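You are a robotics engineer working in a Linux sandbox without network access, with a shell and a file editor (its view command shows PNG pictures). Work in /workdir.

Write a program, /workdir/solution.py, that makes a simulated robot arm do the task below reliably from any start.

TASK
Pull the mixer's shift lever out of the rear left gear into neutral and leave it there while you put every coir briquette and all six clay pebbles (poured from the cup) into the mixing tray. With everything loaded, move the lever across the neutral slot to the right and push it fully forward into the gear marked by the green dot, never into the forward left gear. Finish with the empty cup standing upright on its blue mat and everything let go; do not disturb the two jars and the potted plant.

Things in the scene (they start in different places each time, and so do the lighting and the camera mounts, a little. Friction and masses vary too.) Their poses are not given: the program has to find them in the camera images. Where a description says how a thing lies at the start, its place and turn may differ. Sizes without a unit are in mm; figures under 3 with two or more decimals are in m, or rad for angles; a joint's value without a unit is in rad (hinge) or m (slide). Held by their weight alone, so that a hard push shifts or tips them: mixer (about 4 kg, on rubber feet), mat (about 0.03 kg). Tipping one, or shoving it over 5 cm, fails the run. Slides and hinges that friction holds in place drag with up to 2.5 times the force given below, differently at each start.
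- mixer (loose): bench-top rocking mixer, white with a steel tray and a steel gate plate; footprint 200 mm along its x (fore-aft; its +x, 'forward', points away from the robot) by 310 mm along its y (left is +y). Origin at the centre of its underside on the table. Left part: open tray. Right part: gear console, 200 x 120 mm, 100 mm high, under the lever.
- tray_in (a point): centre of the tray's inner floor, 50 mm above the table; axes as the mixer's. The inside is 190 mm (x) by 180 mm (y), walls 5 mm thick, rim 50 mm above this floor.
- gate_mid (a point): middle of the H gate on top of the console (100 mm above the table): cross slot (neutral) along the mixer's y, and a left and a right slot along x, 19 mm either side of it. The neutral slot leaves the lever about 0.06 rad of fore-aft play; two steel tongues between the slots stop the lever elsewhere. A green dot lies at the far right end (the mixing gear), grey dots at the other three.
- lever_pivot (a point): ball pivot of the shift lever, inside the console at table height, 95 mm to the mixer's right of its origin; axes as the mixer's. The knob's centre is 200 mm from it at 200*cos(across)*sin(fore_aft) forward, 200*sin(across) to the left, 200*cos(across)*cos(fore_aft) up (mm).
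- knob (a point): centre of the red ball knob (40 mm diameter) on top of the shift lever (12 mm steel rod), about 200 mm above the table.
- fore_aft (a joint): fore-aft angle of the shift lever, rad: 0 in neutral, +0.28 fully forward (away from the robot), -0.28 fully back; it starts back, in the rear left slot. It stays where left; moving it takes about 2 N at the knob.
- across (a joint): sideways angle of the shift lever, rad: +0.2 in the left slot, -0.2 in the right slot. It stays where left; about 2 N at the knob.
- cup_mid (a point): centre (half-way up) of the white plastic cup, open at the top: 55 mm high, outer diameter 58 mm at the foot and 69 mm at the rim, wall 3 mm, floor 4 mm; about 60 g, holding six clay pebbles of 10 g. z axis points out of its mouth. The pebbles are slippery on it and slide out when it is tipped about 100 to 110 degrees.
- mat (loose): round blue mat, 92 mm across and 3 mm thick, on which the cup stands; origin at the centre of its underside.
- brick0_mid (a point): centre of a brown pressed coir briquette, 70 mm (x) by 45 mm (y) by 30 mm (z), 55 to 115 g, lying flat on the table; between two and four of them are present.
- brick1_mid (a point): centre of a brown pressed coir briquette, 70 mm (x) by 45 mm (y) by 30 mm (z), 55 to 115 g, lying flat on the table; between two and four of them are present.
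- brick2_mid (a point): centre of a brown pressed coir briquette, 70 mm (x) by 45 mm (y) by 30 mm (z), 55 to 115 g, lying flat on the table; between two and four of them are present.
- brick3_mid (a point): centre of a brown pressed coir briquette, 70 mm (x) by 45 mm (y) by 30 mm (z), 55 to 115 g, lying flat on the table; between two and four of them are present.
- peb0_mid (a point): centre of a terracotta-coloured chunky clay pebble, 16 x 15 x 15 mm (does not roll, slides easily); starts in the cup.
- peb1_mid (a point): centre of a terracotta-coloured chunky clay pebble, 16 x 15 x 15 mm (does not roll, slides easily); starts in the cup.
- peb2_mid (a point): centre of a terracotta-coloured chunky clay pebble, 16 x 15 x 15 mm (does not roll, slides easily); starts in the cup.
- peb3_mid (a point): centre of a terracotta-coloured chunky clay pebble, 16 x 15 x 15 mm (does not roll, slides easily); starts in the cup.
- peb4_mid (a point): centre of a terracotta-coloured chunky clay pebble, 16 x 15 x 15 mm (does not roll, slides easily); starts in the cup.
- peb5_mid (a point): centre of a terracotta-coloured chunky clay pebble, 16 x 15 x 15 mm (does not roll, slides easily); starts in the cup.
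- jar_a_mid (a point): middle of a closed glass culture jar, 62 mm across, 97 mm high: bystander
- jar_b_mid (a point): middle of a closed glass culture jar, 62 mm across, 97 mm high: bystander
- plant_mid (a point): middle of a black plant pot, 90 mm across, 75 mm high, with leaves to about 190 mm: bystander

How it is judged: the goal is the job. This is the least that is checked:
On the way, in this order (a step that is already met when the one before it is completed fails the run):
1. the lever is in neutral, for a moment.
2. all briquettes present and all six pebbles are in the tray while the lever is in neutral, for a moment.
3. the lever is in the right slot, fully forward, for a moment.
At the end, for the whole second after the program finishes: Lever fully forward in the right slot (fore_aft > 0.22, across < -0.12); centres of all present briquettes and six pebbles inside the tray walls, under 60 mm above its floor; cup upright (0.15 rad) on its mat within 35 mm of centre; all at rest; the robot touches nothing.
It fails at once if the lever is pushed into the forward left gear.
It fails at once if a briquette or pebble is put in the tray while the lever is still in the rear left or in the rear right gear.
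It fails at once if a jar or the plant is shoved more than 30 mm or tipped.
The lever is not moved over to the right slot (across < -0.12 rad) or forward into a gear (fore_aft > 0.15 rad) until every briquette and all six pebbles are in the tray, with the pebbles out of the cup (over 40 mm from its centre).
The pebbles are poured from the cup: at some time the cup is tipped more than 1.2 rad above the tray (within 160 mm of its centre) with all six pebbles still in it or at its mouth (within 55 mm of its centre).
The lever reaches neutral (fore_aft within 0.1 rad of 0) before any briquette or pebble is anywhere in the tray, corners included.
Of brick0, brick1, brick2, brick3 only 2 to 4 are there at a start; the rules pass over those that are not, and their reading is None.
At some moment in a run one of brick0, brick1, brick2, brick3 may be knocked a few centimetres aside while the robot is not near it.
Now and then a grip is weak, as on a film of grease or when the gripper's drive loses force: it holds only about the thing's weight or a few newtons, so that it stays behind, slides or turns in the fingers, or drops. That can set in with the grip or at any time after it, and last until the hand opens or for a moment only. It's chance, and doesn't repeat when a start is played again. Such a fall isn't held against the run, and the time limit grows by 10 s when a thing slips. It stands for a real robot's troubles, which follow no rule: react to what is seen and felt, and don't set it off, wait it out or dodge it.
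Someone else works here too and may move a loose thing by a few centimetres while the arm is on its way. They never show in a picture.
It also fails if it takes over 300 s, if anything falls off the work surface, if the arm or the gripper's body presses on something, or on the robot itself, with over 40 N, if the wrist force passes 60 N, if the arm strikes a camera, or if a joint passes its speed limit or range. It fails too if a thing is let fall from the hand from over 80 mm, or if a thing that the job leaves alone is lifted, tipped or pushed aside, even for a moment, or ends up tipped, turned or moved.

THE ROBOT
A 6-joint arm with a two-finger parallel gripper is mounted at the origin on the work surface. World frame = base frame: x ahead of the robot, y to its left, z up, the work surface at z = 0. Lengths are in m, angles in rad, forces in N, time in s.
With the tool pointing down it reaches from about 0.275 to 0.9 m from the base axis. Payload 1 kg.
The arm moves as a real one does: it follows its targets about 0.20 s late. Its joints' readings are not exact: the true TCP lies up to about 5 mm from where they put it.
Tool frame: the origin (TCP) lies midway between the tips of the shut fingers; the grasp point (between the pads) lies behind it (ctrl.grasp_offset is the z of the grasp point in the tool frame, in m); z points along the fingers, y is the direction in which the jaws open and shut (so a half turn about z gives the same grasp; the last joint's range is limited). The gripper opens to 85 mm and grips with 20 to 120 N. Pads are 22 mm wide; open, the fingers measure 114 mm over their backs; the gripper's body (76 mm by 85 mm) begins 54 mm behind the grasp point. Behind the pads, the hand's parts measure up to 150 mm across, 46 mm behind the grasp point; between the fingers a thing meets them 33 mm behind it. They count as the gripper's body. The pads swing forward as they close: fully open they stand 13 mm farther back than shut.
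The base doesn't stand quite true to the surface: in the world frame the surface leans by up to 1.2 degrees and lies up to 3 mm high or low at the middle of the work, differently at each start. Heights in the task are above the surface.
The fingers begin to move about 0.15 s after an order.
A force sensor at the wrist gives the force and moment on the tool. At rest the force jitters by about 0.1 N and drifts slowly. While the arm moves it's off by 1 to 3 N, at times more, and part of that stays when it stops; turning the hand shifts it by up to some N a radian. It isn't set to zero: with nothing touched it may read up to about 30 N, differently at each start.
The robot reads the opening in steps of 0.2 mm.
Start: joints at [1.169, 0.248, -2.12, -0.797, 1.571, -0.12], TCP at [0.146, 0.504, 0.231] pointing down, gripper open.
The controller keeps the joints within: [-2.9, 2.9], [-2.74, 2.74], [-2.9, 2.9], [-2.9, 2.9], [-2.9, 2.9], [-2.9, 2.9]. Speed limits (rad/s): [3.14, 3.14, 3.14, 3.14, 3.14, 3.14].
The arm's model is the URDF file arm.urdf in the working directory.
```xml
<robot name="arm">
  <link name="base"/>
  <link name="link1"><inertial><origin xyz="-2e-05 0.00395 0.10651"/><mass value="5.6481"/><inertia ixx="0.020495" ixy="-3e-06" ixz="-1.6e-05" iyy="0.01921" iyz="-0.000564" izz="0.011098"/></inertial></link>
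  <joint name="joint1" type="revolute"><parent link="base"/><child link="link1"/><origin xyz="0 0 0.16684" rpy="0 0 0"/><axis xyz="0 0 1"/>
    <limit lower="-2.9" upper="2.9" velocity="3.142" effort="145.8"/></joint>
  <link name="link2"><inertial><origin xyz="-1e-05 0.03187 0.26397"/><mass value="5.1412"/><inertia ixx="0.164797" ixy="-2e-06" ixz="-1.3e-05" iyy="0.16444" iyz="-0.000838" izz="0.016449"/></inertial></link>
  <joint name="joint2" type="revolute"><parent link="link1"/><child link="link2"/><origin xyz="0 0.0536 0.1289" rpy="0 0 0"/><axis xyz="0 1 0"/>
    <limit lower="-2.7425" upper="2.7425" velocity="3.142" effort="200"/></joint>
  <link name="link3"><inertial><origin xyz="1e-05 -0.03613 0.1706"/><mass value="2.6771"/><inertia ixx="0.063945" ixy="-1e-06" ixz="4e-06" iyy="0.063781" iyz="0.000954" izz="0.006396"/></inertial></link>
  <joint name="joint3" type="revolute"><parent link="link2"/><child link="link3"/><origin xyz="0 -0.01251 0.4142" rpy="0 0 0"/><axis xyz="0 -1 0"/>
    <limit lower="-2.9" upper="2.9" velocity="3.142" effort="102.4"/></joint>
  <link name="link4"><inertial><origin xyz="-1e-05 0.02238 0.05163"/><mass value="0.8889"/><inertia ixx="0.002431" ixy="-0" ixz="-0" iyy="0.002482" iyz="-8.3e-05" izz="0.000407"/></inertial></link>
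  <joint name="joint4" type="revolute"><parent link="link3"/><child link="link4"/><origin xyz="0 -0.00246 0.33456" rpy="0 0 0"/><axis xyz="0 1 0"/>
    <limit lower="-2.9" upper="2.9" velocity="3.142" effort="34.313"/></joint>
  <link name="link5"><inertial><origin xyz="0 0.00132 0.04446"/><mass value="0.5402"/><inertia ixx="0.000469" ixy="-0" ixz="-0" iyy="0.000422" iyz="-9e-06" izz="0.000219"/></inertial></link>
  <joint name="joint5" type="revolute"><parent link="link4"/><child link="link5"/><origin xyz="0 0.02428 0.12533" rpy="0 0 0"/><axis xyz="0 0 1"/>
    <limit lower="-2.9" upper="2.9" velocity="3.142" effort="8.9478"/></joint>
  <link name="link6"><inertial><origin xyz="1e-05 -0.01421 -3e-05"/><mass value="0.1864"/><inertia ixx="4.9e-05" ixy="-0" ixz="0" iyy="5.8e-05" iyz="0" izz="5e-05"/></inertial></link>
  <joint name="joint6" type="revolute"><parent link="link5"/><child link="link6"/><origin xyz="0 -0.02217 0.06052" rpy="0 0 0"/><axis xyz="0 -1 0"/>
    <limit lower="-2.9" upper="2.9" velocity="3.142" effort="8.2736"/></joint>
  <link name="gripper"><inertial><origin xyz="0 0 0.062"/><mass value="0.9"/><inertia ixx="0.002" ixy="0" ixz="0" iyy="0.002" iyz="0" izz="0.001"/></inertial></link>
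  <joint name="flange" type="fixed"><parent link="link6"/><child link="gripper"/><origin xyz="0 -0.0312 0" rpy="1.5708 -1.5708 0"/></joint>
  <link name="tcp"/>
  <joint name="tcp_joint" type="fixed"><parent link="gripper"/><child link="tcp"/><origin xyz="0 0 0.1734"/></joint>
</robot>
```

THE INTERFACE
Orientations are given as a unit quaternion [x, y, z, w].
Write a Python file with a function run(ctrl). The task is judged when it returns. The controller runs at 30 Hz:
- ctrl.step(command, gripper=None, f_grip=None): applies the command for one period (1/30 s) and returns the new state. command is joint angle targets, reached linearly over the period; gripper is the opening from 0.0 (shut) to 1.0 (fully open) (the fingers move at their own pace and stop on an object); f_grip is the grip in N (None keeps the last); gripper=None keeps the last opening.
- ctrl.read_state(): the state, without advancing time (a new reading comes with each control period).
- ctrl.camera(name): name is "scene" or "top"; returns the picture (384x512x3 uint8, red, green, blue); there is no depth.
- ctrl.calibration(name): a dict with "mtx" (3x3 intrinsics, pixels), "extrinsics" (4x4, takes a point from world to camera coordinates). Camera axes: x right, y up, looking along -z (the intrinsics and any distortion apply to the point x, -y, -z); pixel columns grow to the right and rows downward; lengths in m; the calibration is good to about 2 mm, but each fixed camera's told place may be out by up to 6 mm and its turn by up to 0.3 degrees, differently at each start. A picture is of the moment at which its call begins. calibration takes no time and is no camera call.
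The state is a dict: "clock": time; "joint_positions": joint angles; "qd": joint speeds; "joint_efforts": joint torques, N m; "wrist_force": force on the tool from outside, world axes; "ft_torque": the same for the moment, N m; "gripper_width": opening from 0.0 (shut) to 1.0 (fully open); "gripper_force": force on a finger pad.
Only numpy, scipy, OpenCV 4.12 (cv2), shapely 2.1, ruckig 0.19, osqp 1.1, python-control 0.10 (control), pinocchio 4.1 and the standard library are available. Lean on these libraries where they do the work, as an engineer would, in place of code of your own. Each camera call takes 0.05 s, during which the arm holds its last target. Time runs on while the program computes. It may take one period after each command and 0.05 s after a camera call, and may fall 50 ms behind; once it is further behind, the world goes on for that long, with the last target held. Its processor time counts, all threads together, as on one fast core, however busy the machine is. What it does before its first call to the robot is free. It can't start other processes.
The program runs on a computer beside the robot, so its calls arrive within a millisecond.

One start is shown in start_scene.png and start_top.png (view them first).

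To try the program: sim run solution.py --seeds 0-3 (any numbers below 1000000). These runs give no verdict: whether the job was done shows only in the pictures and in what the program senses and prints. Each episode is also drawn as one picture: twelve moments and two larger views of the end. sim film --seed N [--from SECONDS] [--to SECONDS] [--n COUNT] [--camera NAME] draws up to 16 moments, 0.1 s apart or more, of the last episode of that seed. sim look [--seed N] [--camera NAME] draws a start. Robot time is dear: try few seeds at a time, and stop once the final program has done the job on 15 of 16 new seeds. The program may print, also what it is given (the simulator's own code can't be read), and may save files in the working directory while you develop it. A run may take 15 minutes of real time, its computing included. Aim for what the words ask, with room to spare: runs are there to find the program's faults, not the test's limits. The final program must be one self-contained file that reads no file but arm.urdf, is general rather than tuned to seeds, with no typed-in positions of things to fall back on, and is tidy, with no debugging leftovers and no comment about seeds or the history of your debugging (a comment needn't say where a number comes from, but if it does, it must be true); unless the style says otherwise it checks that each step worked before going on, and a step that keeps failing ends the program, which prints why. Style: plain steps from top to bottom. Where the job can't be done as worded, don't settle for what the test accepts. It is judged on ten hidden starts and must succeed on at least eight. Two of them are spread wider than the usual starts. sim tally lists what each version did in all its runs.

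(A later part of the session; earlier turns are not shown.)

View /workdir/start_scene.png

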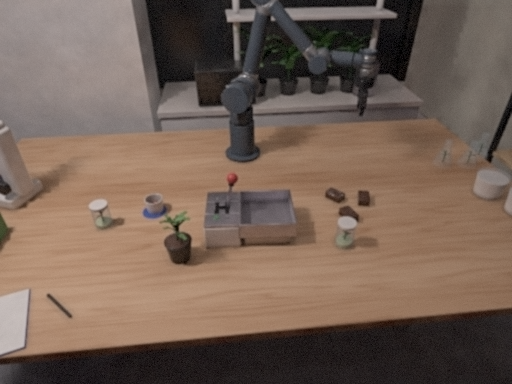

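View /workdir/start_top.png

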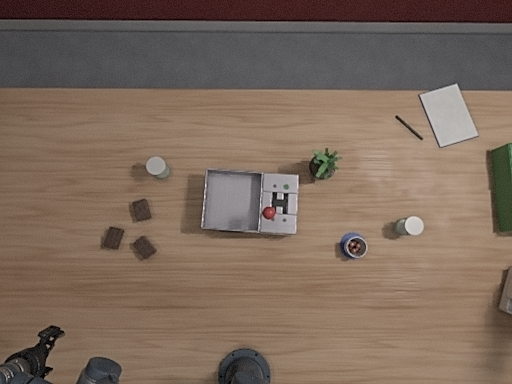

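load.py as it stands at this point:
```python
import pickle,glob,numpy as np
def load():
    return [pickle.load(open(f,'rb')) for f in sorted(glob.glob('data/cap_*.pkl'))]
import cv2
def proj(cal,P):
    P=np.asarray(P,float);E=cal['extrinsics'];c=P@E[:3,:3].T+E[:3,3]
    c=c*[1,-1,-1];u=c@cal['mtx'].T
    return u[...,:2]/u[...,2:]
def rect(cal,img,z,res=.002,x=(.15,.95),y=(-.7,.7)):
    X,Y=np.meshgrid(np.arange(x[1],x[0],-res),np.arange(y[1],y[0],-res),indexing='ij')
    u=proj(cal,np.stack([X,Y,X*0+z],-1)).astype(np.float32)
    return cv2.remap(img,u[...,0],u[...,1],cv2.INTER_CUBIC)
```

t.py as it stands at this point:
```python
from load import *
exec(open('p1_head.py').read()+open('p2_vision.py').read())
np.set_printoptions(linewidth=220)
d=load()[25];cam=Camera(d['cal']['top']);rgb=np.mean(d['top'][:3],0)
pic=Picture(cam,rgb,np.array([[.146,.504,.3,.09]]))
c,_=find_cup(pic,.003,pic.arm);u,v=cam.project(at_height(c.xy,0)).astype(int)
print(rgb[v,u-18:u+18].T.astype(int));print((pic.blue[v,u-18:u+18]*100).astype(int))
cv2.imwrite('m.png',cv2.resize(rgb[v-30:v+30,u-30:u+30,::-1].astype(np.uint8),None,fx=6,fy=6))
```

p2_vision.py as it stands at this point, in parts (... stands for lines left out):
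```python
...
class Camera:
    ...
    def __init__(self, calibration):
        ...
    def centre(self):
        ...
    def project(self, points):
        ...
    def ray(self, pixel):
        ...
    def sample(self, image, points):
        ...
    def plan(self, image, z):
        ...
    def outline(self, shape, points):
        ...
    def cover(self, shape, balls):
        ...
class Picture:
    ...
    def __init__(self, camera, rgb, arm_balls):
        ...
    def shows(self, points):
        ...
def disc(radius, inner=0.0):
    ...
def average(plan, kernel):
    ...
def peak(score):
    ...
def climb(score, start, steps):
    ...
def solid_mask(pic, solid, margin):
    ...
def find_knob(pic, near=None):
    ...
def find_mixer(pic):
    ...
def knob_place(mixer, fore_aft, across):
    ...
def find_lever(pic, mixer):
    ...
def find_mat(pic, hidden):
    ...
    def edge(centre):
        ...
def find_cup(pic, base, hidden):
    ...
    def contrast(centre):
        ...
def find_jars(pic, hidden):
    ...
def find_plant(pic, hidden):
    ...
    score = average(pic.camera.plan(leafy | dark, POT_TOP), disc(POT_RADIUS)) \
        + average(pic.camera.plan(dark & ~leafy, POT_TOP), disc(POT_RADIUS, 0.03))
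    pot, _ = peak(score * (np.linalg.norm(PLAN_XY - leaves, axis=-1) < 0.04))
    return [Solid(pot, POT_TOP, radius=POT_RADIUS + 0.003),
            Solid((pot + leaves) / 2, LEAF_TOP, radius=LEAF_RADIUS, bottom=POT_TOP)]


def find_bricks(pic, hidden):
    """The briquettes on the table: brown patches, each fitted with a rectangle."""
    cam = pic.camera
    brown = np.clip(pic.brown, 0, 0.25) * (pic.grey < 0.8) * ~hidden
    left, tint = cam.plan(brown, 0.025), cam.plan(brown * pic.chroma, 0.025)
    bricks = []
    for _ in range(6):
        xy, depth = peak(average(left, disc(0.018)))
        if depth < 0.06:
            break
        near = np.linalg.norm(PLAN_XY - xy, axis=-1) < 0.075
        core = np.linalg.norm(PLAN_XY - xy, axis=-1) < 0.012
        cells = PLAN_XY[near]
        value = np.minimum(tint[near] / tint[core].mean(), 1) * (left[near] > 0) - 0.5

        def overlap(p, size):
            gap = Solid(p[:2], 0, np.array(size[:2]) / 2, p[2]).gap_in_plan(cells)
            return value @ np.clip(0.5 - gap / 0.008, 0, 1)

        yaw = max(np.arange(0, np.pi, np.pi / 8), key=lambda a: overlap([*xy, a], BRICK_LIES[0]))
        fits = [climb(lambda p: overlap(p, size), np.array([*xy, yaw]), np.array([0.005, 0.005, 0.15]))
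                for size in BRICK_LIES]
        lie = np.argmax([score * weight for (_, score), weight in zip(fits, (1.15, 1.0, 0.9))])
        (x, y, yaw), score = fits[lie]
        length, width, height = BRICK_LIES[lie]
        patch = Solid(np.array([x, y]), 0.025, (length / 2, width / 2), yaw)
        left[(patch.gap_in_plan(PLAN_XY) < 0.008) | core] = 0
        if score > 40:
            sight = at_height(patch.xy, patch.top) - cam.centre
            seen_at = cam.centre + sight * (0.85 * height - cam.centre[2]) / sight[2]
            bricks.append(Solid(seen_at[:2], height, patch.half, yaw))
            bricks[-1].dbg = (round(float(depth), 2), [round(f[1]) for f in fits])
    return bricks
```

```bash
cd /workdir; python - <<'E'
s=open('p2_vision.py').read()
a=s.index("def find_bricks(")
s=s[:a]+'''def find_bricks(pic, hidden):
    """The briquettes on the table: dark brown patches, each fitted with a rectangle."""
    cam = pic.camera
    brown = np.clip(pic.brown, 0, 0.25) * (pic.grey < 0.8) * ~hidden
    left = cam.plan(brown, 0.025) * (np.linalg.norm(PLAN_XY, axis=-1) < 0.9)
    tint, luma = cam.plan(brown * pic.chroma, 0.025), cam.plan(pic.luma, 0.025)
    bricks = []
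    for _ in range(8):
        xy, depth = peak(average(left, disc(0.018)))
        if depth < 0.06:
            break
        distance = np.linalg.norm(PLAN_XY - xy, axis=-1)
        near, core = distance < 0.07, distance < 0.012
        if np.median(luma[core]) > 0.9 * np.percentile(luma[near], 80):
            left[distance < 0.025] = 0
            continue
        cells = PLAN_XY[near]
        value = np.minimum(tint[near] / tint[core].mean(), 1) * (left[near] > 0) - 0.5

        def overlap(p, size):
            gap = Solid(p[:2], 0, np.array(size[:2]) / 2, p[2]).gap_in_plan(cells)
            return value @ np.clip(0.5 - gap / 0.008, 0, 1)

        yaw = max(np.arange(0, np.pi, np.pi / 8), key=lambda a: overlap([*xy, a], BRICK_LIES[0]))
        (x, y, yaw), _ = climb(lambda p: overlap(p, BRICK_LIES[0]), np.array([*xy, yaw]),
                               np.array([0.005, 0.005, 0.15]))
        length, width, height = size = max(BRICK_LIES, key=lambda lie: overlap([x, y, yaw], lie))
        patch = Solid(np.array([x, y]), 0.025, (length / 2, width / 2), yaw)
        left[(patch.gap_in_plan(PLAN_XY) < 0.008) | core] = 0
        if overlap([x, y, yaw], size) > 40:
            sight = at_height(patch.xy, patch.top) - cam.centre
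            seen_at = cam.centre + sight * (0.85 * height - cam.centre[2]) / sight[2]
            bricks.append(Solid(seen_at[:2], height, patch.half, yaw))
    return bricks


def find_load(pic, mixer):
    """The places in the tray (mixer's frame, one per cell) that something covers."""
    cells = TRAY_MID + np.stack(np.meshgrid(*[np.arange(0.006 - h, h - 0.005, CELL) for h in TRAY_HALF]), -1)
    points = at_height(mixer.place(cells.reshape(-1, 2)), TRAY_FLOOR + 0.025)
    warmth = pic.camera.sample(pic.warmth, points)
    return cells.reshape(-1, 2)[warmth > np.percentile(warmth, 10) + 0.13]


def pebble_tint(pic, cup):
    """How strongly the reddest spot inside the cup stands out from its white."""
    inside = at_height(cup.xy + np.vstack([circle(r, 16) for r in np.arange(0, 0.025, 0.004)]), cup.top - 0.005)
    return pic.camera.sample(pic.red, inside).max()


def find_fingertips(pic, corners):
    """Pixel shift from where the shut fingertips (a box with these corners) should show to where they do."""
    expected = pic.camera.project(corners)
    tip = expected[:4].mean(0)
    origin = np.round(tip).astype(int) - 16
    chroma = pic.chroma[origin[1]:origin[1] + 33, origin[0]:origin[0] + 33]
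    hull = cv2.convexHull(np.round(8 * (expected - origin + 0.5) - 0.5).astype(np.int32))
    fine = cv2.fillConvexPoly(np.zeros((264, 264), np.float32), hull, 1)
    shape = cv2.GaussianBlur(cv2.resize(fine, (33, 33), interpolation=cv2.INTER_AREA), (0, 0), 1.8)
    rows, cols = np.nonzero(np.hypot(*np.mgrid[-16:17, -16:17]) < 7.5)

    def likeness(shift):
        seen = ndimage.map_coordinates(chroma, [rows + shift[1], cols + shift[0]], order=1)
        return -np.corrcoef(seen, shape[rows, cols])[0, 1]

    start = max(itertools.product(np.arange(-5.0, 5.1), repeat=2), key=likeness)
    return climb(likeness, np.array(start), np.full(2, 0.5))


def change(before, now, solid):
    """Share of a thing's surroundings whose colour differs between two pictures."""
    mask = solid_mask(now, solid, 0.008) & ~before.arm & ~now.arm

    def colours(pic):
        brown = np.clip(ndimage.gaussian_filter(pic.brown, 1.0), 0, 0.2) / 0.2 * (1 - pic.grey)
        return np.stack([brown, pic.grey, np.clip(pic.red, 0, 1)])[:, mask]

    return np.mean(np.abs(colours(now) - colours(before)).max(0) > 0.35) if mask.sum() > 30 else 0.0


'''
open('p2_vision.py','w').write(s)
E
cat > p3_arm.py <<'E'
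# ---------------------------------------------------------------------------------- the arm

PERIOD = 1 / 30
FULL_OPEN = 0.085
GRASP_OFFSET = 0.0187                    # the grasp point lies this far behind the TCP
JOINT_RANGE = np.array([2.8, 2.6, 2.78, 2.8, 2.8, 2.8])
FAST, CAREFUL = (0.50, 1.6), (0.30, 1.0)  # top speeds: m/s of the hand, rad/s of any joint
CREEP = 0.022                            # m/s at which a contact stays well under the force limits


def hand_pose(xy, z, yaw, lean=0.0):
    return np.array([xy[0], xy[1], z, yaw, lean])


def raised(pose, z):
    return hand_pose(pose, z, *pose[3:])


def wrist_yaw(xy, yaw, period=2 * np.pi):
    """The yaw, give or take the period, that turns the last joint least."""
    return bearing(xy) + wrap(yaw - bearing(xy), period)


def hand_axes(poses):
    poses = np.asarray(poses)
    return Rotation.from_euler("ZY", poses[..., 3:] + np.pi).as_matrix() @ np.eye(3) if False else \
        Rotation.from_euler("ZY", np.pi + poses[..., 3:] * [1, 1]).as_matrix()


def between(start, goal):
    """Poses along a straight move, close enough together for clearance checks."""
    span = max(np.linalg.norm(goal[:3] - start[:3]) / 0.025, np.abs(goal[3:] - start[3:]).max() / 0.12)
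    return np.linspace(start, goal, int(span) + 2)


def hand_balls(opening):
    """Balls (x, y, z, radius) that outline the hand, from the grasp point in the tool's axes."""
    pad = opening / 2
    tip = GRASP_OFFSET - 0.013 * (opening / FULL_OPEN) ** 2.4
    knuckle = 0.058 + 0.017 * opening / FULL_OPEN
    finger = np.array([[0.007, pad + 0.004, tip - 0.004], [0.007, pad + 0.010, tip - 0.036],
                       [0.015, pad + 0.026, tip - 0.052], [0.015, knuckle - 0.004, tip - 0.088]])
    finger = np.vstack([np.linspace(a, b, 4) for a, b in zip(finger, finger[1:])])
    fingers = np.vstack([finger * [x, y, 1] for x in (1, -1) for y in (1, -1)])
    body = np.vstack([at_height(circle(1, 16) * [0.035, 0.040], z) for z in (-0.058, -0.08)])
    stem = [[0, 0, z, 0.043] for z in np.arange(-0.10, -0.24, -0.026)]
    return np.vstack([at_height(np.vstack([fingers, body]), 0.004), stem])


def carried(balls, poses):
    """The hand's balls at each of the poses."""
    poses = np.atleast_2d(poses)
    points = poses[:, None, :3] + balls[:, :3] @ hand_axes(poses).transpose(0, 2, 1)
    return np.concatenate([points, np.broadcast_to(balls[:, 3:], points.shape[:2] + (1,))], -1)


def in_hand(solid, grasp):
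    """Balls that outline a thing held with this grasp, in the hand's axes."""
    corners = np.array([[1, 1], [1, 0], [1, -1], [0, -1], [-1, -1], [-1, 0], [-1, 1], [0, 1]])
    xy = solid.place(circle(solid.radius, 12) if solid.radius else corners * solid.half)
    points = np.vstack([at_height(xy, z) for z in (max(solid.bottom, 0), solid.top)])
    return at_height((points - grasp[:3]) @ hand_axes(grasp), 0.0)


def clearance(balls, solids):
    balls = balls.reshape(-1, 4)
    return min((solid.gap(balls[:, :3]) - balls[:, 3]).min() for solid in solids)


class Arm:
    def __init__(self, ctrl):
        self.ctrl = ctrl
        self.model = pin.buildModelFromUrdf("arm.urdf")
        self.data = self.model.createData()
        self.tcp = self.model.getFrameId("tcp")
        self.table = pin.SE3.Identity()          # the table's frame in the base frame
        self.opening = FULL_OPEN                 # as ordered
        self.state = ctrl.read_state()
        self.q = np.array(self.state["joint_positions"])
        self.pose = hand_pose((0, 1), 0, bearing(self.frame(self.q).translation))
        self.pose = self.measured_pose()

    def frame(self, q):
        """The hand's frame at the grasp point."""
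        pin.framesForwardKinematics(self.model, self.data, q)
        return self.table.actInv(self.data.oMf[self.tcp]) * pin.SE3(np.eye(3), np.array([0, 0, -GRASP_OFFSET]))

    def measured_frame(self):
        return self.frame(np.array(self.state["joint_positions"]))

    def measured_pose(self):
        frame = self.measured_frame()
        yaw = self.pose[3] + wrap(bearing(frame.rotation[:2, 1]) + np.pi / 2 - self.pose[3])
        lean = np.arctan2(-frame.rotation[:2, 2] @ heading(yaw), -frame.rotation[2, 2])
        return np.array([*frame.translation, yaw, lean])

    @property
    def width(self):
        return self.state["gripper_width"] * FULL_OPEN

    @property
    def force(self):
        return np.array(self.state["wrist_force"])

    def solve(self, pose, q=None):
        """Joint angles for the pose, elbow up; None if it is out of reach."""
        if q is None:
            q = np.array([bearing(pose) - 0.12, 0.3, -2.0, -0.73, np.pi / 2, bearing(pose) - pose[3]])
        axes = hand_axes(pose)
        goal = self.table * pin.SE3(axes, pose[:3] + GRASP_OFFSET * axes[:, 2])
        for _ in range(30):
            jacobian = pin.computeFrameJacobian(self.model, self.data, q, self.tcp)
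            error = pin.log6(pin.updateFramePlacement(self.model, self.data, self.tcp).actInv(goal)).vector
            if np.abs(error).max() < 2e-5:
                return q if np.all(np.abs(q) < JOINT_RANGE) and q[2] < -0.3 and q[4] > 0.1 else None
            move = np.linalg.solve(jacobian.T @ jacobian + 1e-6 * np.eye(6), jacobian.T @ error)
            q = q + move / max(1.0, np.abs(move).max() / 0.4)
        return None

    def trace(self, poses, q=None):
        """Joint angles along the poses; None if one is out of reach."""
        path = []
        for pose in poses:
            q = self.solve(pose, q)
            if q is None:
                return None
            path.append(q)
        return np.array(path)

    def link_balls(self, q):
        """Balls that outline the upper arm, the forearm and the wrist."""
        pin.forwardKinematics(self.model, self.data, q)
        links = [(2, [0, 0.035, 0], [0, 0.035, 0.414], 10, 0.062), (3, [0, -0.04, 0], [0, -0.036, 0.335], 9, 0.052),
                 (4, [0, 0.024, 0], [0, 0.024, 0.186], 6, 0.046)]
        balls = []
        for joint, start, end, count, radius in links:
            place = self.table.actInv(self.data.oMi[joint])
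            balls.append(at_height(np.linspace(start, end, count) @ place.rotation.T + place.translation, radius))
        return np.vstack(balls)

    def balls(self, pose, q):
        return np.vstack([self.link_balls(q), carried(hand_balls(self.opening), pose)[0]])

    def step(self, pose):
        q = self.solve(pose, self.q)
        if q is None or np.abs(q - self.q).max() > 2.6 * PERIOD:
            raise Stop("a move left the arm's reach")
        self.pose, self.q = np.array(pose), q
        self.state = self.ctrl.step(q)

    def wait(self, seconds):
        for _ in range(round(seconds / PERIOD)):
            self.state = self.ctrl.step(self.q)

    def settle(self):
        for _ in range(20):
            self.wait(PERIOD)
            if np.abs(self.state["qd"]).max() < 0.012:
                break

    def move(self, goal, speed=FAST):
        """Straight move from rest to rest."""
        start = self.pose
        joints = self.trace(between(start, goal), self.q)
        if joints is None:
            raise Stop("a move left the arm's reach")
        sweep = np.abs(np.diff(joints, axis=0)).max() * (len(joints) - 1)
        rate = 1 / max(np.linalg.norm(goal[:3] - start[:3]) / speed[0], sweep / speed[1], 0.01)
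        request, profile = ruckig.InputParameter(1), ruckig.Trajectory(1)
        request.target_position = [1.0]
        request.max_velocity, request.max_acceleration, request.max_jerk = [rate], [3.5 * rate], [30 * rate]
        ruckig.Ruckig(1).calculate(request, profile)
        for t in np.linspace(0, profile.duration, int(profile.duration / PERIOD) + 2)[1:]:
            self.step(start + (goal - start) * profile.at_time(t)[0][0])

    def creep(self, goal, limit=4.5, speed=CREEP, zero=None):
        """Slow straight move that stops where the wrist feels `limit` newtons; True if it did."""
        if zero is None:
            self.settle()
            zero = self.force
        start, distance = self.pose, np.linalg.norm(goal[:3] - self.pose[:3])
        lag = [goal] * 8
        for pose in [*np.linspace(start, goal, int(distance / speed / PERIOD) + 2)[1:], *lag]:
            self.step(pose)
            if np.linalg.norm(self.force - zero) > limit:
                self.touched = self.measured_pose()[:3]
                back = (start[:3] - goal[:3]) / distance
                self.step(np.array([*(self.touched + 0.0007 * back), *pose[3:]]))
                self.wait(0.15)
                return True
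        return False

    def fingers(self, opening, grip=None, wait=True):
        """Order an opening and wait until the fingers stop."""
        self.opening = opening
        self.state = self.ctrl.step(self.q, gripper=opening / FULL_OPEN, f_grip=grip)
        if wait:
            self.wait(0.25)
            for _ in range(15):
                before = self.width
                self.wait(0.1)
                if abs(self.width - before) < 0.0005:
                    break

    def grip(self, size, force):
        """Shut the fingers; True if they stop on something of about this size."""
        self.fingers(0.0, force)
        self.opening = self.width
        return abs(self.width - size) < 0.007


E
python - <<'E'
s=open('/workdir/p3_arm.py').read()
a=s.index("    poses = np.asarray(poses)\n    return Rotation");b=s.index("def between")
s=s[:a]+'''    """The tool's axes at a pose, or at each of several."""
    return Rotation.from_euler("ZY", np.pi + poses[..., 3:] * [1, -1]).as_matrix()


'''+s[b:]
open('/workdir/p3_arm.py','w').write(s)
E
cat > p4_scene.py <<'E'
# ---------------------------------------------------------------------------------- the scene

class Scene:
    """What the cameras last showed."""

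    def __init__(self, ctrl, arm):
        self.ctrl, self.arm = ctrl, arm
        self.cameras = {name: Camera(ctrl.calibration(name)) for name in ("top", "scene")}
        self.mixer = self.lever = self.cup = self.mat = None
        self.bystanders, self.bricks = [], []

    def picture(self, name, frames=3):
        self.arm.settle()
        rgb = np.mean([self.ctrl.camera(name) for _ in range(frames)], 0)
        return Picture(self.cameras[name], rgb, self.arm.balls(self.arm.pose, self.arm.q))

    def look(self):
        """Find everything anew; what the arm hides is taken to be where it was."""
        self.front = self.picture("scene", 2)
        self.top = pic = self.picture("top")

        def in_view(solid):
            return solid is None or pic.shows(rim_points(solid, 0.005)) > 0.95

        mixer = find_mixer(pic)
        lever = find_lever(pic, mixer) if mixer else None
        self.mixer_seen = lever is not None
        if self.mixer_seen:
            self.mixer, self.lever, self.load = mixer, lever, find_load(pic, mixer)
        elif self.mixer is None:
            raise Stop("I can't find the mixer and its lever")
        hidden = pic.arm | solid_mask(pic, self.mixer, 0.004) | solid_mask(pic, self.knob, 0.008)

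        if in_view(self.cup):
            cup, plainness = find_cup(pic, MAT_TOP, hidden)
            self.cup = cup if plainness > 0.12 else None
            self.cup_full = self.cup is not None and pebble_tint(pic, cup) > 0.12
            print("DBG cup", plainness, pebble_tint(pic, cup))
        if in_view(self.mat):
            xy = find_mat(pic, hidden)
            if xy is None and self.cup:
                xy = self.cup.xy
            self.mat = self.mat if xy is None else Solid(xy, MAT_TOP, radius=MAT_RADIUS)
        for solid, margin in ((self.cup, 0.004), (self.mat, 0.008)):
            if solid:
                hidden |= solid_mask(pic, solid, margin)

        if not self.bystanders or all(in_view(solid) for solid in self.bystanders):
            self.bystanders = find_jars(pic, hidden) + find_plant(pic, hidden)
        for solid in self.bystanders[:3]:
            hidden |= solid_mask(pic, solid, 0.004)

        unseen = [brick for brick in self.bricks if not in_view(brick)]
        self.bricks = unseen + [brick for brick in find_bricks(pic, hidden)
                                if all(old.gap_in_plan(brick.xy) > 0.005 for old in unseen)]

    def has_moved(self, solid):
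        """Whether the front camera shows a thing elsewhere than at the last look."""
        share = change(self.front, self.picture("scene", 2), solid)
        print("DBG change", round(solid.top, 3), round(share, 3))
        return share > 0.08

    @property
    def knob(self):
        centre = knob_place(self.mixer, *self.lever)
        return Solid(centre[:2], centre[2] + KNOB_RADIUS, radius=KNOB_RADIUS, bottom=centre[2] - KNOB_RADIUS)

    def obstacles(self, but=None):
        """Everything on the table, but for the thing in hand."""
        def part(x, y, half_x, half_y, top):
            return Solid(self.mixer.place([x, y]), top, (half_x, half_y), self.mixer.yaw)

        mixer = [part(*PIVOT, 0.1, 0.065, MIXER_TOP), part(*TRAY_MID, 0.1, 0.095, TRAY_FLOOR),
                 part(0, 0.1525, 0.1, 0.0025, MIXER_TOP), part(0.0975, 0.06, 0.0025, 0.095, MIXER_TOP),
                 part(-0.0975, 0.06, 0.0025, 0.095, MIXER_TOP)]
        rod = Solid((self.mixer.place(PIVOT) + 3 * self.knob.xy) / 4, self.knob.bottom, radius=0.022)
        base = Solid(np.zeros(2), 0.36, radius=0.09)
        loose = [solid for solid in (self.cup, *self.bricks) if solid is not None and solid is not but]
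        return [*mixer, rod, self.knob, base, *self.bystanders, *loose]

    def free_spot(self, wish, room):
        """The place on the bare table nearest to the wished one that has this much room round it."""
        xy = PLAN_XY[::5, ::5].reshape(-1, 2)
        gap = np.min([solid.gap_in_plan(xy) for solid in (*self.obstacles(), self.mat)], 0)
        reach = np.linalg.norm(xy, axis=1)
        xy = xy[(gap > room) & (reach > 0.42) & (reach < 0.76) & (np.abs(xy[:, 1]) < 0.6)]
        return xy[np.argmin(np.linalg.norm(xy - wish, axis=1))]


def rim_points(solid, margin):
    """Points on and round the top of a solid."""
    grid = np.array(list(itertools.product((-1, -0.5, 0, 0.5, 1), repeat=2))) * solid.half
    xy = np.unique(grid, axis=0)[:, None] + np.vstack([circle(solid.radius + margin, 8), [0, 0]])
    return at_height(solid.place(xy.reshape(-1, 2)), solid.top)


# ---------------------------------------------------------------------------------- getting about

def room_along(arm, waypoints, balls, solids, needed=-np.inf):
    """Least clearance of the hand and the arm on the way through the waypoints."""
    poses = np.vstack([between(a, b) for a, b in zip(waypoints, waypoints[1:])])
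    room = clearance(carried(balls, poses), solids)
    if room < needed:
        return room
    joints = arm.trace(poses)
    if joints is None:
        return -np.inf
    links = np.array([arm.link_balls(q)[13:] for q in joints[::2]])
    others = [solid for solid in solids if solid.xy.any()]
    return min(room, clearance(links, others) - 0.01, (links[..., 2] - links[..., 3]).min() - 0.02)


def plan_route(arm, scene, goal, held=None, load=np.empty((0, 4))):
    """Waypoints to the goal: up, across (perhaps round the mixer's near side) and down.

    A thing in hand is carried low, and not over anything that it would upset if it fell.
    """
    start, solids = arm.pose, scene.obstacles(but=held)
    balls = np.vstack([hand_balls(arm.opening), load])
    delicate = [solid for solid in (*scene.bystanders, scene.cup, scene.knob) if solid and solid is not held]
    heights = [0.0, 0.17, 0.21, 0.28, 0.34]
    vias = [scene.mixer.place(xy) for xy in itertools.product((-0.13, -0.19), (-0.24, -0.1, 0.06))]
    vias += [scene.mixer.place([0.0, 0.24]), 0.42 * heading(bearing(start + goal))]
    routes = [[start, goal]]
    for height in heights:
        first, last = (raised(pose, max(pose[2], height)) for pose in (start, goal))
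        routes.append([start, first, last, goal])
        for xy, yaw_of in itertools.product(vias, (first, last)):
            via = hand_pose(xy, first[2], *yaw_of[3:])
            low = raised(via, start[2])
            routes += [[start, first, via, last, goal], [start, low, raised(via, last[2]), last, goal]]

    def cost(route):
        legs = np.diff(route, axis=0)
        lengths = np.linalg.norm(legs[:, :3], axis=1)
        total = lengths.sum() + 0.15 * np.count_nonzero(lengths)
        if held:
            total += 8 * lengths @ (np.array(route)[1:, 2] + np.array(route)[:-1, 2]) / 2
            under = np.linspace(np.array(route)[:-1, :2], np.array(route)[1:, :2], 12)[1:-1]
            total += 2.0 * any(solid.gap_in_plan(under).min() < 0.035 for solid in delicate)
        return total

    ends = min(clearance(carried(balls, pose), solids) for pose in (start, goal))
    for needed in (min(0.022, ends - 0.001), min(0.008, ends - 0.003)):
        for route in sorted(routes, key=cost):
            if room_along(arm, route, balls, solids, needed) >= needed:
                return [b for a, b in zip(route, route[1:]) if not np.allclose(a, b)]
    raise Stop("I can't find a clear way for the hand")


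def go(arm, scene, goal):
    for pose in plan_route(arm, scene, goal):
        arm.move(pose)


def carry(arm, scene, goal, held, load, speed):
    """Take the thing in hand to the goal; False as soon as the fingers have lost it."""
    for pose in plan_route(arm, scene, goal, held, load):
        if not holding(arm):
            break
        arm.move(pose, speed)
    return holding(arm)


def holding(arm):
    return arm.width > arm.opening - 0.018


def look_from_beside(arm, scene, thing=None):
    """Take the hand close to the thing, where the arm hides neither it nor the mixer, and look."""
    camera, solids = scene.cameras["top"], scene.obstacles()
    wanted = np.vstack([rim_points(scene.mixer, 0.02)] + ([rim_points(thing, 0.03)] if thing else []))
    cols, rows = np.clip(camera.project(wanted), 0, [511, 383]).astype(int).T
    near = thing.xy if thing else arm.pose[:2]
    spots = [r * heading(a) for r in (0.42, 0.5, 0.58, 0.66) for a in np.arange(-1.44, 1.45, 0.12)]
    for xy in sorted(spots, key=lambda xy: np.linalg.norm(xy - near)):
        pose = hand_pose(xy, 0.17, bearing(xy))
        q = arm.solve(pose)
        if q is None:
            continue
        balls = arm.balls(pose, q)
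        if not camera.cover((384, 512), balls)[rows, cols].any() and clearance(balls[13:], solids) > 0.035:
            go(arm, scene, pose)
            return scene.look()
    raise Stop("I can't find a place from which the arm hides nothing")


def look_at_mixer(arm, scene):
    for _ in range(3):
        look_from_beside(arm, scene)
        if scene.mixer_seen:
            return
    raise Stop("I can't see the mixer and its lever any more")


E
cat > p5_job.py <<'E'
# ---------------------------------------------------------------------------------- the survey

def feel_table(arm, scene, xy):
    """Touch the table with shut fingers; returns the point touched."""
    above = hand_pose(xy, 0.14, bearing(xy))
    go(arm, scene, above)
    arm.move(raised(above, GRASP_OFFSET + 0.022))
    if not arm.creep(raised(above, GRASP_OFFSET - 0.025)):
        raise Stop("the fingers didn't meet the table")
    point = arm.touched - [0, 0, GRASP_OFFSET]
    arm.move(above)
    return point


def sight_fingertips(arm, scene, side):
    """Show the shut fingers to the top camera; returns their tip and its pixel, or None."""
    for x in (0.24, 0.18):
        xy = scene.free_spot([x, side * 0.36], 0.09)
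        go(arm, scene, hand_pose(xy, 0.14, bearing(xy) + side * 1.3, 0.9))
        pic, frame = scene.picture("top"), arm.measured_frame()
        box = np.array([[x, y, z] for z in (0, -0.045) for x in (-0.011, 0.011) for y in (-0.0075, 0.0075)])
        corners = (box + [0, 0, GRASP_OFFSET]) @ frame.rotation.T + frame.translation
        shift, likeness = find_fingertips(pic, corners)
        print("DBG tips", shift, likeness)
        if likeness > 0.8:
            tip = corners[:4].mean(0)
            return tip, pic.camera.project(tip) + shift
    raise Stop("the top camera can't make out the fingertips")


def survey(arm, scene):
    """Measure how the table lies and how the top camera really sits, both as the arm finds them."""
    arm.fingers(0.0, 20, wait=False)
    touches, sightings = [], []
    touches.append(feel_table(arm, scene, scene.free_spot([0.62, 0.42], 0.10)))
    for side in (1, -1):
        touches.append(feel_table(arm, scene, scene.free_spot([0.24, side * 0.36], 0.10)))
        sightings.append(sight_fingertips(arm, scene, side))

    touches = np.array(touches)
    slope_x, slope_y, height = np.linalg.solve(at_height(touches[:, :2], 1.0), touches[:, 2])
    print("DBG table", touches, slope_x, slope_y, height)
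    if np.hypot(slope_x, slope_y) > 0.045:
        raise Stop("the three touches don't fit a nearly level table")
    table = pin.SE3(pin.exp3(np.array([slope_y, -slope_x, 0.0])), np.array([0.0, 0.0, height]))

    camera = scene.cameras["top"]
    told = camera.view
    tips, pixels = (np.array(column) for column in zip(*sightings))

    def misfit(error):
        """Pixel errors, and the camera's shift and turn, each in units of its likely size."""
        camera.view = pin.SE3(pin.exp3(0.002 * error[3:]), 0.003 * error[:3]).homogeneous @ told
        return np.concatenate([(camera.project(tips) - pixels).ravel() / 0.4, error])

    misfit(least_squares(misfit, np.zeros(6), diff_step=1e-3).x)
    for each in scene.cameras.values():
        each.view = each.view @ table.homogeneous
    arm.table = table
    arm.pose = arm.measured_pose()
    arm.fingers(FULL_OPEN, wait=False)


# ---------------------------------------------------------------------------------- the lever

def push_lever(arm, scene, goal, to_stop):
    """Take the knob loosely between the pads and push it straight to the goal angles."""
    start, end = knob_place(scene.mixer, *scene.lever), knob_place(scene.mixer, *goal)
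    way = (end - start) / np.linalg.norm(end - start)
    yaw = wrist_yaw(start, bearing(way) + np.pi / 2, np.pi)
    at_knob = hand_pose(start, start[2], yaw)
    arm.fingers(FULL_OPEN, 20, wait=False)
    go(arm, scene, raised(at_knob, 0.30))
    if scene.has_moved(scene.knob):
        return
    arm.move(raised(at_knob, start[2] + 0.032))
    if not arm.creep(at_knob, speed=0.03):
        slack = 0.002
        arm.fingers(2 * (KNOB_RADIUS + slack))
        zero = arm.force
        nearly, there = (np.array([*(end + (slack + d) * way), yaw, 0]) for d in (-0.006, 0.004 * to_stop))
        blocked = arm.creep(nearly, 10.0, 0.02, zero)
        print("DBG push", blocked, arm.force - zero)
        if not blocked:
            blocked = arm.creep(there, 8.5, 0.006, zero)
            print("DBG push end", blocked, arm.force - zero, (arm.measured_pose() - there)[:3] @ way)
        arm.fingers(FULL_OPEN)
    arm.move(raised(arm.pose, 0.28))


def shift_to_neutral(arm, scene):
    for _ in range(5):
        look_at_mixer(arm, scene)
        fore_aft, across = scene.lever
        print("DBG lever", scene.lever)
        if abs(fore_aft) < 0.035:
            return
        push_lever(arm, scene, (0.0, across), to_stop=False)
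    raise Stop("the lever won't go into neutral")


def shift_to_mixing_gear(arm, scene):
    """Across the neutral slot, and forward only once the lever is seen in line with the right slot."""
    for _ in range(7):
        fore_aft, across = scene.lever
        print("DBG lever", scene.lever)
        in_right_slot = across < -0.172 or (across < -0.15 and fore_aft > 0.1)
        if in_right_slot and fore_aft > GEAR_FORE - 0.025:
            return
        if in_right_slot:
            push_lever(arm, scene, (GEAR_FORE, -0.19), to_stop=True)
        elif abs(fore_aft) < 0.045:
            push_lever(arm, scene, (0.0, -GEAR_ACROSS), to_stop=True)
        else:
            push_lever(arm, scene, (0.0, across), to_stop=False)
        look_at_mixer(arm, scene)
    raise Stop("the lever won't go into the mixing gear")


# ---------------------------------------------------------------------------------- the briquettes

HOVER = 0.11                             # height of the grasp point over a thing on the table
OVER_RIM = 0.165                         # the same, with a briquette clear of the tray's rim
SLOTS = [TRAY_MID + xy for xy in ((0.035, 0.046), (-0.035, 0.046), (0.035, -0.036), (-0.035, -0.036))]


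def plan_brick_grasp(arm, scene, brick):
    """The plainest grasp with room to spare: (room, pose, opening, size between the pads)."""
    solids, best = scene.obstacles(but=brick), (-np.inf,)
    for lengthwise, lean, shift, spare in itertools.product(
            (0, 1), (0, 0.3, -0.3, 0.55, -0.55), (0, 0.012, -0.012), (0.034, 0.016)):
        size = 2 * brick.half[1 - lengthwise]
        yaw = brick.yaw + lengthwise * np.pi / 2
        xy = brick.xy + shift * heading(yaw)
        pose = hand_pose(xy, max(0.026, brick.top - 0.012), wrist_yaw(xy, yaw, np.pi), lean)
        opening = min(size + spare, FULL_OPEN)
        room = room_along(arm, [pose, raised(pose, OVER_RIM)], hand_balls(opening), solids, best[0])
        if room > best[0] + 0.002:
            best = (room, pose, opening, size)
        if room > 0.011:
            break
    return best


def plan_brick_place(arm, scene, brick, grasp, load):
    """The pose that sets the briquette on a free place in the tray, or None if the hand doesn't fit."""
    grid = [TRAY_MID + xy for xy in itertools.product(np.arange(-0.035, 0.036, 0.0175), (0.046, 0.005, -0.036))]
    shift = (grasp[:2] - brick.xy) @ heading(grasp[3])

    def taken(slot):
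        return np.count_nonzero(np.all(np.abs(scene.load - slot) < [0.034, 0.036], axis=1)) // 40

    balls = hand_balls(arm.width + 0.009)
    slots = sorted(SLOTS + grid, key=taken)
    for slot in [s for s in slots if taken(s) <= taken(slots[0]) + 1]:
        middle = scene.mixer.place(slot)
        yaws = [wrist_yaw(middle, scene.mixer.yaw + side * np.pi / 2) for side in (1, -1)]
        for yaw in sorted(yaws, key=lambda yaw: abs(yaw - grasp[3])):
            pose = hand_pose(middle + shift * heading(yaw), TRAY_FLOOR + grasp[2], yaw, grasp[4])
            if room_along(arm, [pose, raised(pose, OVER_RIM)], balls, scene.obstacles(but=brick)) > 0.003:
                return pose
    return None


def set_down(arm, place, size):
    """Lower the thing in hand until it rests, let go and rise."""
    above = arm.pose
    arm.move(raised(place, place[2] + 0.036), CAREFUL)
    hit = arm.creep(raised(place, place[2] - 0.005), speed=0.026)
    print("DBG set", hit, arm.pose[2] - place[2], arm.width)
    arm.fingers(min(arm.width + 0.009, FULL_OPEN) if holding(arm) else size)
    arm.move(above)


def move_brick(arm, scene, brick):
    """One try at taking a briquette to the tray (or into the open, if it can only be had awkwardly)."""
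    room, grasp, opening, size = plan_brick_grasp(arm, scene, brick)
    print("DBG grasp", room, grasp, opening, brick)
    if room < 0.002:
        raise Stop("there is no room for the hand round a briquette")
    arm.fingers(opening, wait=False)
    go(arm, scene, raised(grasp, max(HOVER, brick.top + 0.08)))
    if scene.has_moved(brick):
        print("the briquette has been moved; looking again")
        return
    arm.move(raised(grasp, brick.top + 0.022), CAREFUL)
    if arm.creep(grasp, speed=0.026) or not arm.grip(size, 50):
        print("the fingers missed the briquette; looking again", arm.width)
        arm.fingers(opening)
        arm.move(raised(grasp, OVER_RIM))
        return

    load = in_hand(brick, grasp)
    place = plan_brick_place(arm, scene, brick, grasp, load) if size < 0.06 else None
    to_tray = place is not None
    if not to_tray:
        xy = scene.free_spot(brick.xy, 0.10)
        place = hand_pose(xy, grasp[2], *grasp[3:])
    arm.move(raised(grasp, grasp[2] + 0.06), CAREFUL)
    if not carry(arm, scene, raised(place, OVER_RIM), brick, load, FAST):
        print("the briquette slipped out of the fingers; looking again")
        arm.fingers(opening)
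        return
    if to_tray and scene.has_moved(scene.knob):
        print("the mixer has been moved; looking again")
        xy = scene.free_spot(brick.xy, 0.10)
        place = hand_pose(xy, grasp[2], *grasp[3:])
        carry(arm, scene, raised(place, OVER_RIM), brick, load, FAST)
    set_down(arm, place, size)
    scene.bricks = [other for other in scene.bricks if other is not brick]


def load_bricks(arm, scene):
    for _ in range(12):
        if scene.bricks:
            wanted = max(scene.bricks, key=lambda b: min(0.06, *(s.gap_in_plan(b.xy) for s in scene.obstacles(b)))
                         - 0.02 * np.linalg.norm(b.xy - arm.pose[:2]))
            look_from_beside(arm, scene, wanted)
        else:
            look_from_beside(arm, scene, scene.cup)
            if not scene.bricks:
                return
            continue
        print("DBG bricks", len(scene.bricks), len(scene.load), scene.mixer.xy, scene.lever)
        found = [b for b in scene.bricks if np.linalg.norm(b.xy - wanted.xy) < 0.08]
        if found:
            brick = min(found, key=lambda b: np.linalg.norm(b.xy - wanted.xy))
            if scene.top.shows(rim_points(brick, 0.005)) > 0.95:
                move_brick(arm, scene, brick)
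    raise Stop("I can't get all the briquettes into the tray")


# ---------------------------------------------------------------------------------- the cup

GRIP_BELOW_RIM = 0.011
POUR_TIP = 2.25                          # rad; well past the angle at which the pebbles slide


def plan_cup_grasp(arm, scene):
    """A leaning grasp across the rim with room to spare, as near as may be to the pouring yaw."""
    cup, best = scene.cup, (-np.inf,)
    solids = scene.obstacles(but=cup)
    for lean, turned in itertools.product((0.8, 0.6), sorted(np.arange(-2.0, 2.01, 0.25), key=lambda a: abs(a + 1.5))):
        pose = hand_pose(cup.xy, cup.top - GRIP_BELOW_RIM, bearing(cup.xy) + turned, lean)
        room = room_along(arm, [pose, raised(pose, HOVER + 0.02)], hand_balls(FULL_OPEN), solids, best[0])
        if room > best[0] + 0.002:
            best = (room, pose)
        if room > 0.022:
            break
    if best[0] < 0.003:
        raise Stop("there is no room for the hand round the cup")
    print("DBG cup grasp", best)
    return best[1]


def plan_pour(arm, scene, grasp, load):
    """Three poses over the tray: cup upright, about to spill, and tipped right over."""
    middle, best = scene.mixer.place(TRAY_MID), (-np.inf,)
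    balls = np.vstack([hand_balls(arm.width), load])
    for back, turned in itertools.product((0.015, 0.0, -0.015), (0, 0.25, -0.25, 0.5, -0.5)):
        yaw = bearing(middle) - np.pi / 2 + turned
        poses = [hand_pose(middle + back * heading(yaw), z, yaw, grasp[4] - tip)
                 for z, tip in ((0.175, 0), (0.155, 1.3), (0.148, POUR_TIP))]
        room = room_along(arm, poses, balls, scene.obstacles(but=scene.cup), best[0])
        if room > best[0] + 0.002:
            best = (room, poses)
        if room > 0.013:
            break
    print("DBG pour", best)
    if best[0] < 0.003:
        raise Stop("there is no room to tip the cup over the tray")
    return best[1]


def pour(arm, poses):
    upright, brink, tipped = poses
    arm.move(brink, CAREFUL)
    arm.move(tipped, (0.1, 0.6))
    arm.wait(0.8)
    arm.move(brink, CAREFUL)
    arm.move(upright, CAREFUL)


def move_cup(arm, scene):
    """One try at taking the cup, pouring it out if it isn't empty, and standing it on its mat."""
    cup, grasp = scene.cup, plan_cup_grasp(arm, scene)
    arm.fingers(FULL_OPEN, wait=False)
    go(arm, scene, raised(grasp, HOVER + 0.02))
    if scene.has_moved(cup):
        print("the cup has been moved; looking again")
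        return
    arm.move(raised(grasp, cup.top + 0.02), CAREFUL)
    if arm.creep(grasp, 3.0) or not arm.grip(2 * CUP_RIM, 50):
        print("the fingers missed the cup; looking again", arm.width)
        arm.fingers(FULL_OPEN)
        arm.move(raised(grasp, HOVER + 0.02), CAREFUL)
        return
    print("DBG cup width", arm.width)
    load = in_hand(cup, grasp)
    poses = plan_pour(arm, scene, grasp, load) if scene.cup_full else None
    arm.move(raised(grasp, grasp[2] + 0.025), CAREFUL)
    if poses and carry(arm, scene, poses[0], cup, load, CAREFUL):
        scene.has_moved(scene.knob)
        scene.picture("top")
        pour(arm, poses)
        print("DBG cup width", arm.width)
        pic = scene.picture("top")
        xy = find_mat(pic, pic.arm | solid_mask(pic, scene.mixer, 0.004))
        if xy is not None and pic.shows(rim_points(scene.mat, 0.03)) > 0.95:
            scene.mat.xy = xy
    place = hand_pose(scene.mat.xy, *grasp[2:])
    if not holding(arm) or not carry(arm, scene, raised(place, HOVER), cup, load, CAREFUL):
        print("the cup slipped out of the fingers; looking again")
        arm.fingers(FULL_OPEN)
        arm.move(raised(arm.pose, max(arm.pose[2], HOVER + 0.02)))
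        return
    arm.move(raised(place, place[2] + 0.015), CAREFUL)
    hit = arm.creep(raised(place, place[2] - 0.004), 3.0, 0.015)
    print("DBG cup set", hit, arm.pose[2] - place[2])
    arm.fingers(FULL_OPEN)
    arm.move(raised(place, HOVER + 0.02), CAREFUL)
    cup.xy = place[:2]


def empty_cup(arm, scene):
    for _ in range(6):
        if scene.cup is None:
            raise Stop("I can't find the cup standing upright")
        print("DBG cup off", scene.cup.xy - scene.mat.xy, len(scene.load))
        if not scene.cup_full and np.linalg.norm(scene.cup.xy - scene.mat.xy) < 0.02:
            return
        move_cup(arm, scene)
        look_from_beside(arm, scene, scene.cup)
    raise Stop("I can't get the cup emptied and back on its mat")


# ---------------------------------------------------------------------------------- the job

def run(ctrl):
    arm = Arm(ctrl)
    scene = Scene(ctrl, arm)
    try:
        scene.look()
        survey(arm, scene)
        print("DBG t", arm.state["clock"])
        shift_to_neutral(arm, scene)
        print("DBG t", arm.state["clock"])
        load_bricks(arm, scene)
        print("DBG t", arm.state["clock"])
        empty_cup(arm, scene)
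        print("DBG t", arm.state["clock"])
        shift_to_mixing_gear(arm, scene)
        print("done")
    except Stop as reason:
        print("stopped:", reason)
E
cat > devtail.py <<'E'

import pickle as _pk, time as _tm, os as _os
_run = run
def run(ctrl):
    np.set_printoptions(precision=4, suppress=True, linewidth=200)
    pics, log = [], []
    orig = Scene.picture
    def picture(self, name, frames=3):
        self.arm.settle()
        rgb = np.mean([self.ctrl.camera(name) for _ in range(frames)], 0)
        balls = self.arm.balls(self.arm.pose, self.arm.q)
        pics.append(dict(name=name, t=self.arm.state['clock'], rgb=rgb.astype(np.float16), balls=balls, view=self.cameras[name].view.copy(), mtx=self.cameras[name].mtx, pose=self.arm.pose))
        return Picture(self.cameras[name], rgb, balls)
    Scene.picture = picture
    class C:
        def __getattr__(s, k): return getattr(ctrl, k)
        def step(s, *a, **k):
            st = ctrl.step(*a, **k); log.append([st['clock'], *st['wrist_force'], st['gripper_width'], st['gripper_force'], *st['ft_torque'], *st['joint_positions']]); return st
    tag = '%d' % (abs(ctrl.calibration('top')['extrinsics'][0][3]) * 1e6)
    print('tag', tag)
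    try: _run(C())
    finally:
        _os.makedirs('logs', exist_ok=True); _pk.dump((pics, np.array(log)), open(f'logs/{tag}.pkl', 'wb'))
E
cat > build.sh <<'E'
cat p1_head.py p2_vision.py p3_arm.py p4_scene.py p5_job.py > full.py; cat full.py devtail.py > dev.py
E
sh build.sh
cat > mock.py <<'E'
# offline check of the planning on a still picture, with an ideal arm
from load import *
import full,time,sys
from full import *
np.set_printoptions(precision=3,suppress=True,linewidth=200)
class C:
    def __init__(s,d): s.d=d;s.q=np.array(d['state']['joint_positions']);s.t=0;s.w=1
    def read_state(s): return dict(clock=s.t,joint_positions=s.q,qd=np.zeros(6),wrist_force=np.zeros(3),gripper_width=s.w)
    def step(s,q,gripper=None,f_grip=None):
        s.q=q;s.t+=1/30
        if gripper is not None:s.w=gripper
        return s.read_state()
    def calibration(s,n): return s.d['cal'][n]
    def camera(s,n): return s.d[n][np.random.randint(4)]
if __name__=='__main__':
  import builtins;pr=print
  full.print=lambda *a:None
  for i,d in enumerate(load()):
    c=C(d);arm=Arm(c);sc=Scene(c,arm);sc.look();sc.look=lambda:None;t0=time.process_time();out=[]
    try:
      for xy in([.62,.42],[.24,.36],[.24,-.36]):
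        xy=sc.free_spot(xy,.1);go(arm,sc,hand_pose(xy,.14,bearing(xy)));assert arm.solve(hand_pose(xy,0,bearing(xy))) is not None
      for k,b in enumerate(list(sc.bricks)):
        look_from_beside(arm,sc,b);dist=np.linalg.norm(arm.pose[:2]-b.xy)
        room,g,op,size=plan_brick_grasp(arm,sc,b);arm.opening=op;go(arm,sc,raised(g,HOVER));arm.move(raised(g,.086));c.w=size/.085;arm.wait(.1);arm.opening=size
        ld=in_hand(b,g);p=plan_brick_place(arm,sc,b,g,ld) if size<.06 else None
        r=plan_route(arm,sc,raised(p,OVER_RIM),b,ld) if p is not None else []
        for x in r:arm.move(x)
        if p is not None: sc.load=np.vstack([sc.load,sc.mixer.local(p[:2])+np.random.uniform(-1,1,(350,2))*[.022,.035]])
        out.append(f'[{dist:.2f} r{room*1e3:.0f} l{g[4]} o{op*1e3:.0f} n{len(r)} z{max([x[2] for x in r]+[0]):.2f}]');sc.bricks=[x for x in sc.bricks if x is not b]
      look_from_beside(arm,sc,sc.cup);g=plan_cup_grasp(arm,sc);arm.opening=.085;go(arm,sc,raised(g,.13));arm.move(raised(g,.072));arm.opening=.069;c.w=.81;arm.wait(.1)
      ld=in_hand(sc.cup,g);P=plan_pour(arm,sc,g,ld);r=plan_route(arm,sc,P[0],sc.cup,ld);t=c.t
      for x in r:arm.move(x,CAREFUL)
      out.append(f'cup {g[3]-bearing(g):.2f} {g[4]} {np.array(r)[:,2]} {c.t-t:.1f}s pour {P[0][3]-bearing(P[0]):.2f}');pour(arm,P)
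      for x in plan_route(arm,sc,raised(g,HOVER),sc.cup,ld):arm.move(x)
    except Stop as e: out.append('STOP '+str(e))
    pr(i,f'cpu{time.process_time()-t0:.1f}',*out)
E
python mock.py
```

```text
0 cpu5.0 STOP I can't find a clear way for the hand
1 cpu5.4 STOP I can't find a clear way for the hand
2 cpu5.0 STOP I can't find a clear way for the hand
3 cpu5.7 STOP I can't find a clear way for the hand
4 cpu5.6 STOP I can't find a clear way for the hand
5 cpu5.0 STOP I can't find a clear way for the hand
6 cpu5.6 STOP I can't find a clear way for the hand
7 cpu4.7 STOP I can't find a clear way for the hand
8 cpu4.6 STOP I can't find a clear way for the hand
9 cpu4.7 STOP I can't find a clear way for the hand
10 cpu5.3 STOP I can't find a clear way for the hand
11 cpu4.9 STOP I can't find a clear way for the hand
12 cpu5.4 STOP I can't find a clear way for the hand
13 cpu4.4 STOP I can't find a clear way for the hand
14 cpu5.2 STOP I can't find a clear way for the hand
15 cpu4.5 STOP I can't find a clear way for the hand
16 cpu4.5 STOP I can't find a clear way for the hand
17 cpu5.3 STOP I can't find a clear way for the hand
18 cpu4.9 STOP I can't find a clear way for the hand
19 cpu4.5 STOP I can't find a clear way for the hand
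20 cpu5.1 STOP I can't find a clear way for the hand
21 cpu5.2 STOP I can't find a clear way for the hand
22 cpu5.1 STOP I can't find a clear way for the hand
23 cpu4.3 STOP I can't find a clear way for the hand
24 cpu6.0 STOP I can't find a clear way for the hand
25 cpu5.1 STOP I can't find a clear way for the hand
26 cpu5.2 STOP I can't find a clear way for the hand
27 cpu5.3 STOP I can't find a clear way for the hand
28 cpu4.6 STOP I can't find a clear way for the hand
29 cpu4.8 STOP I can't find a clear way for the hand
```

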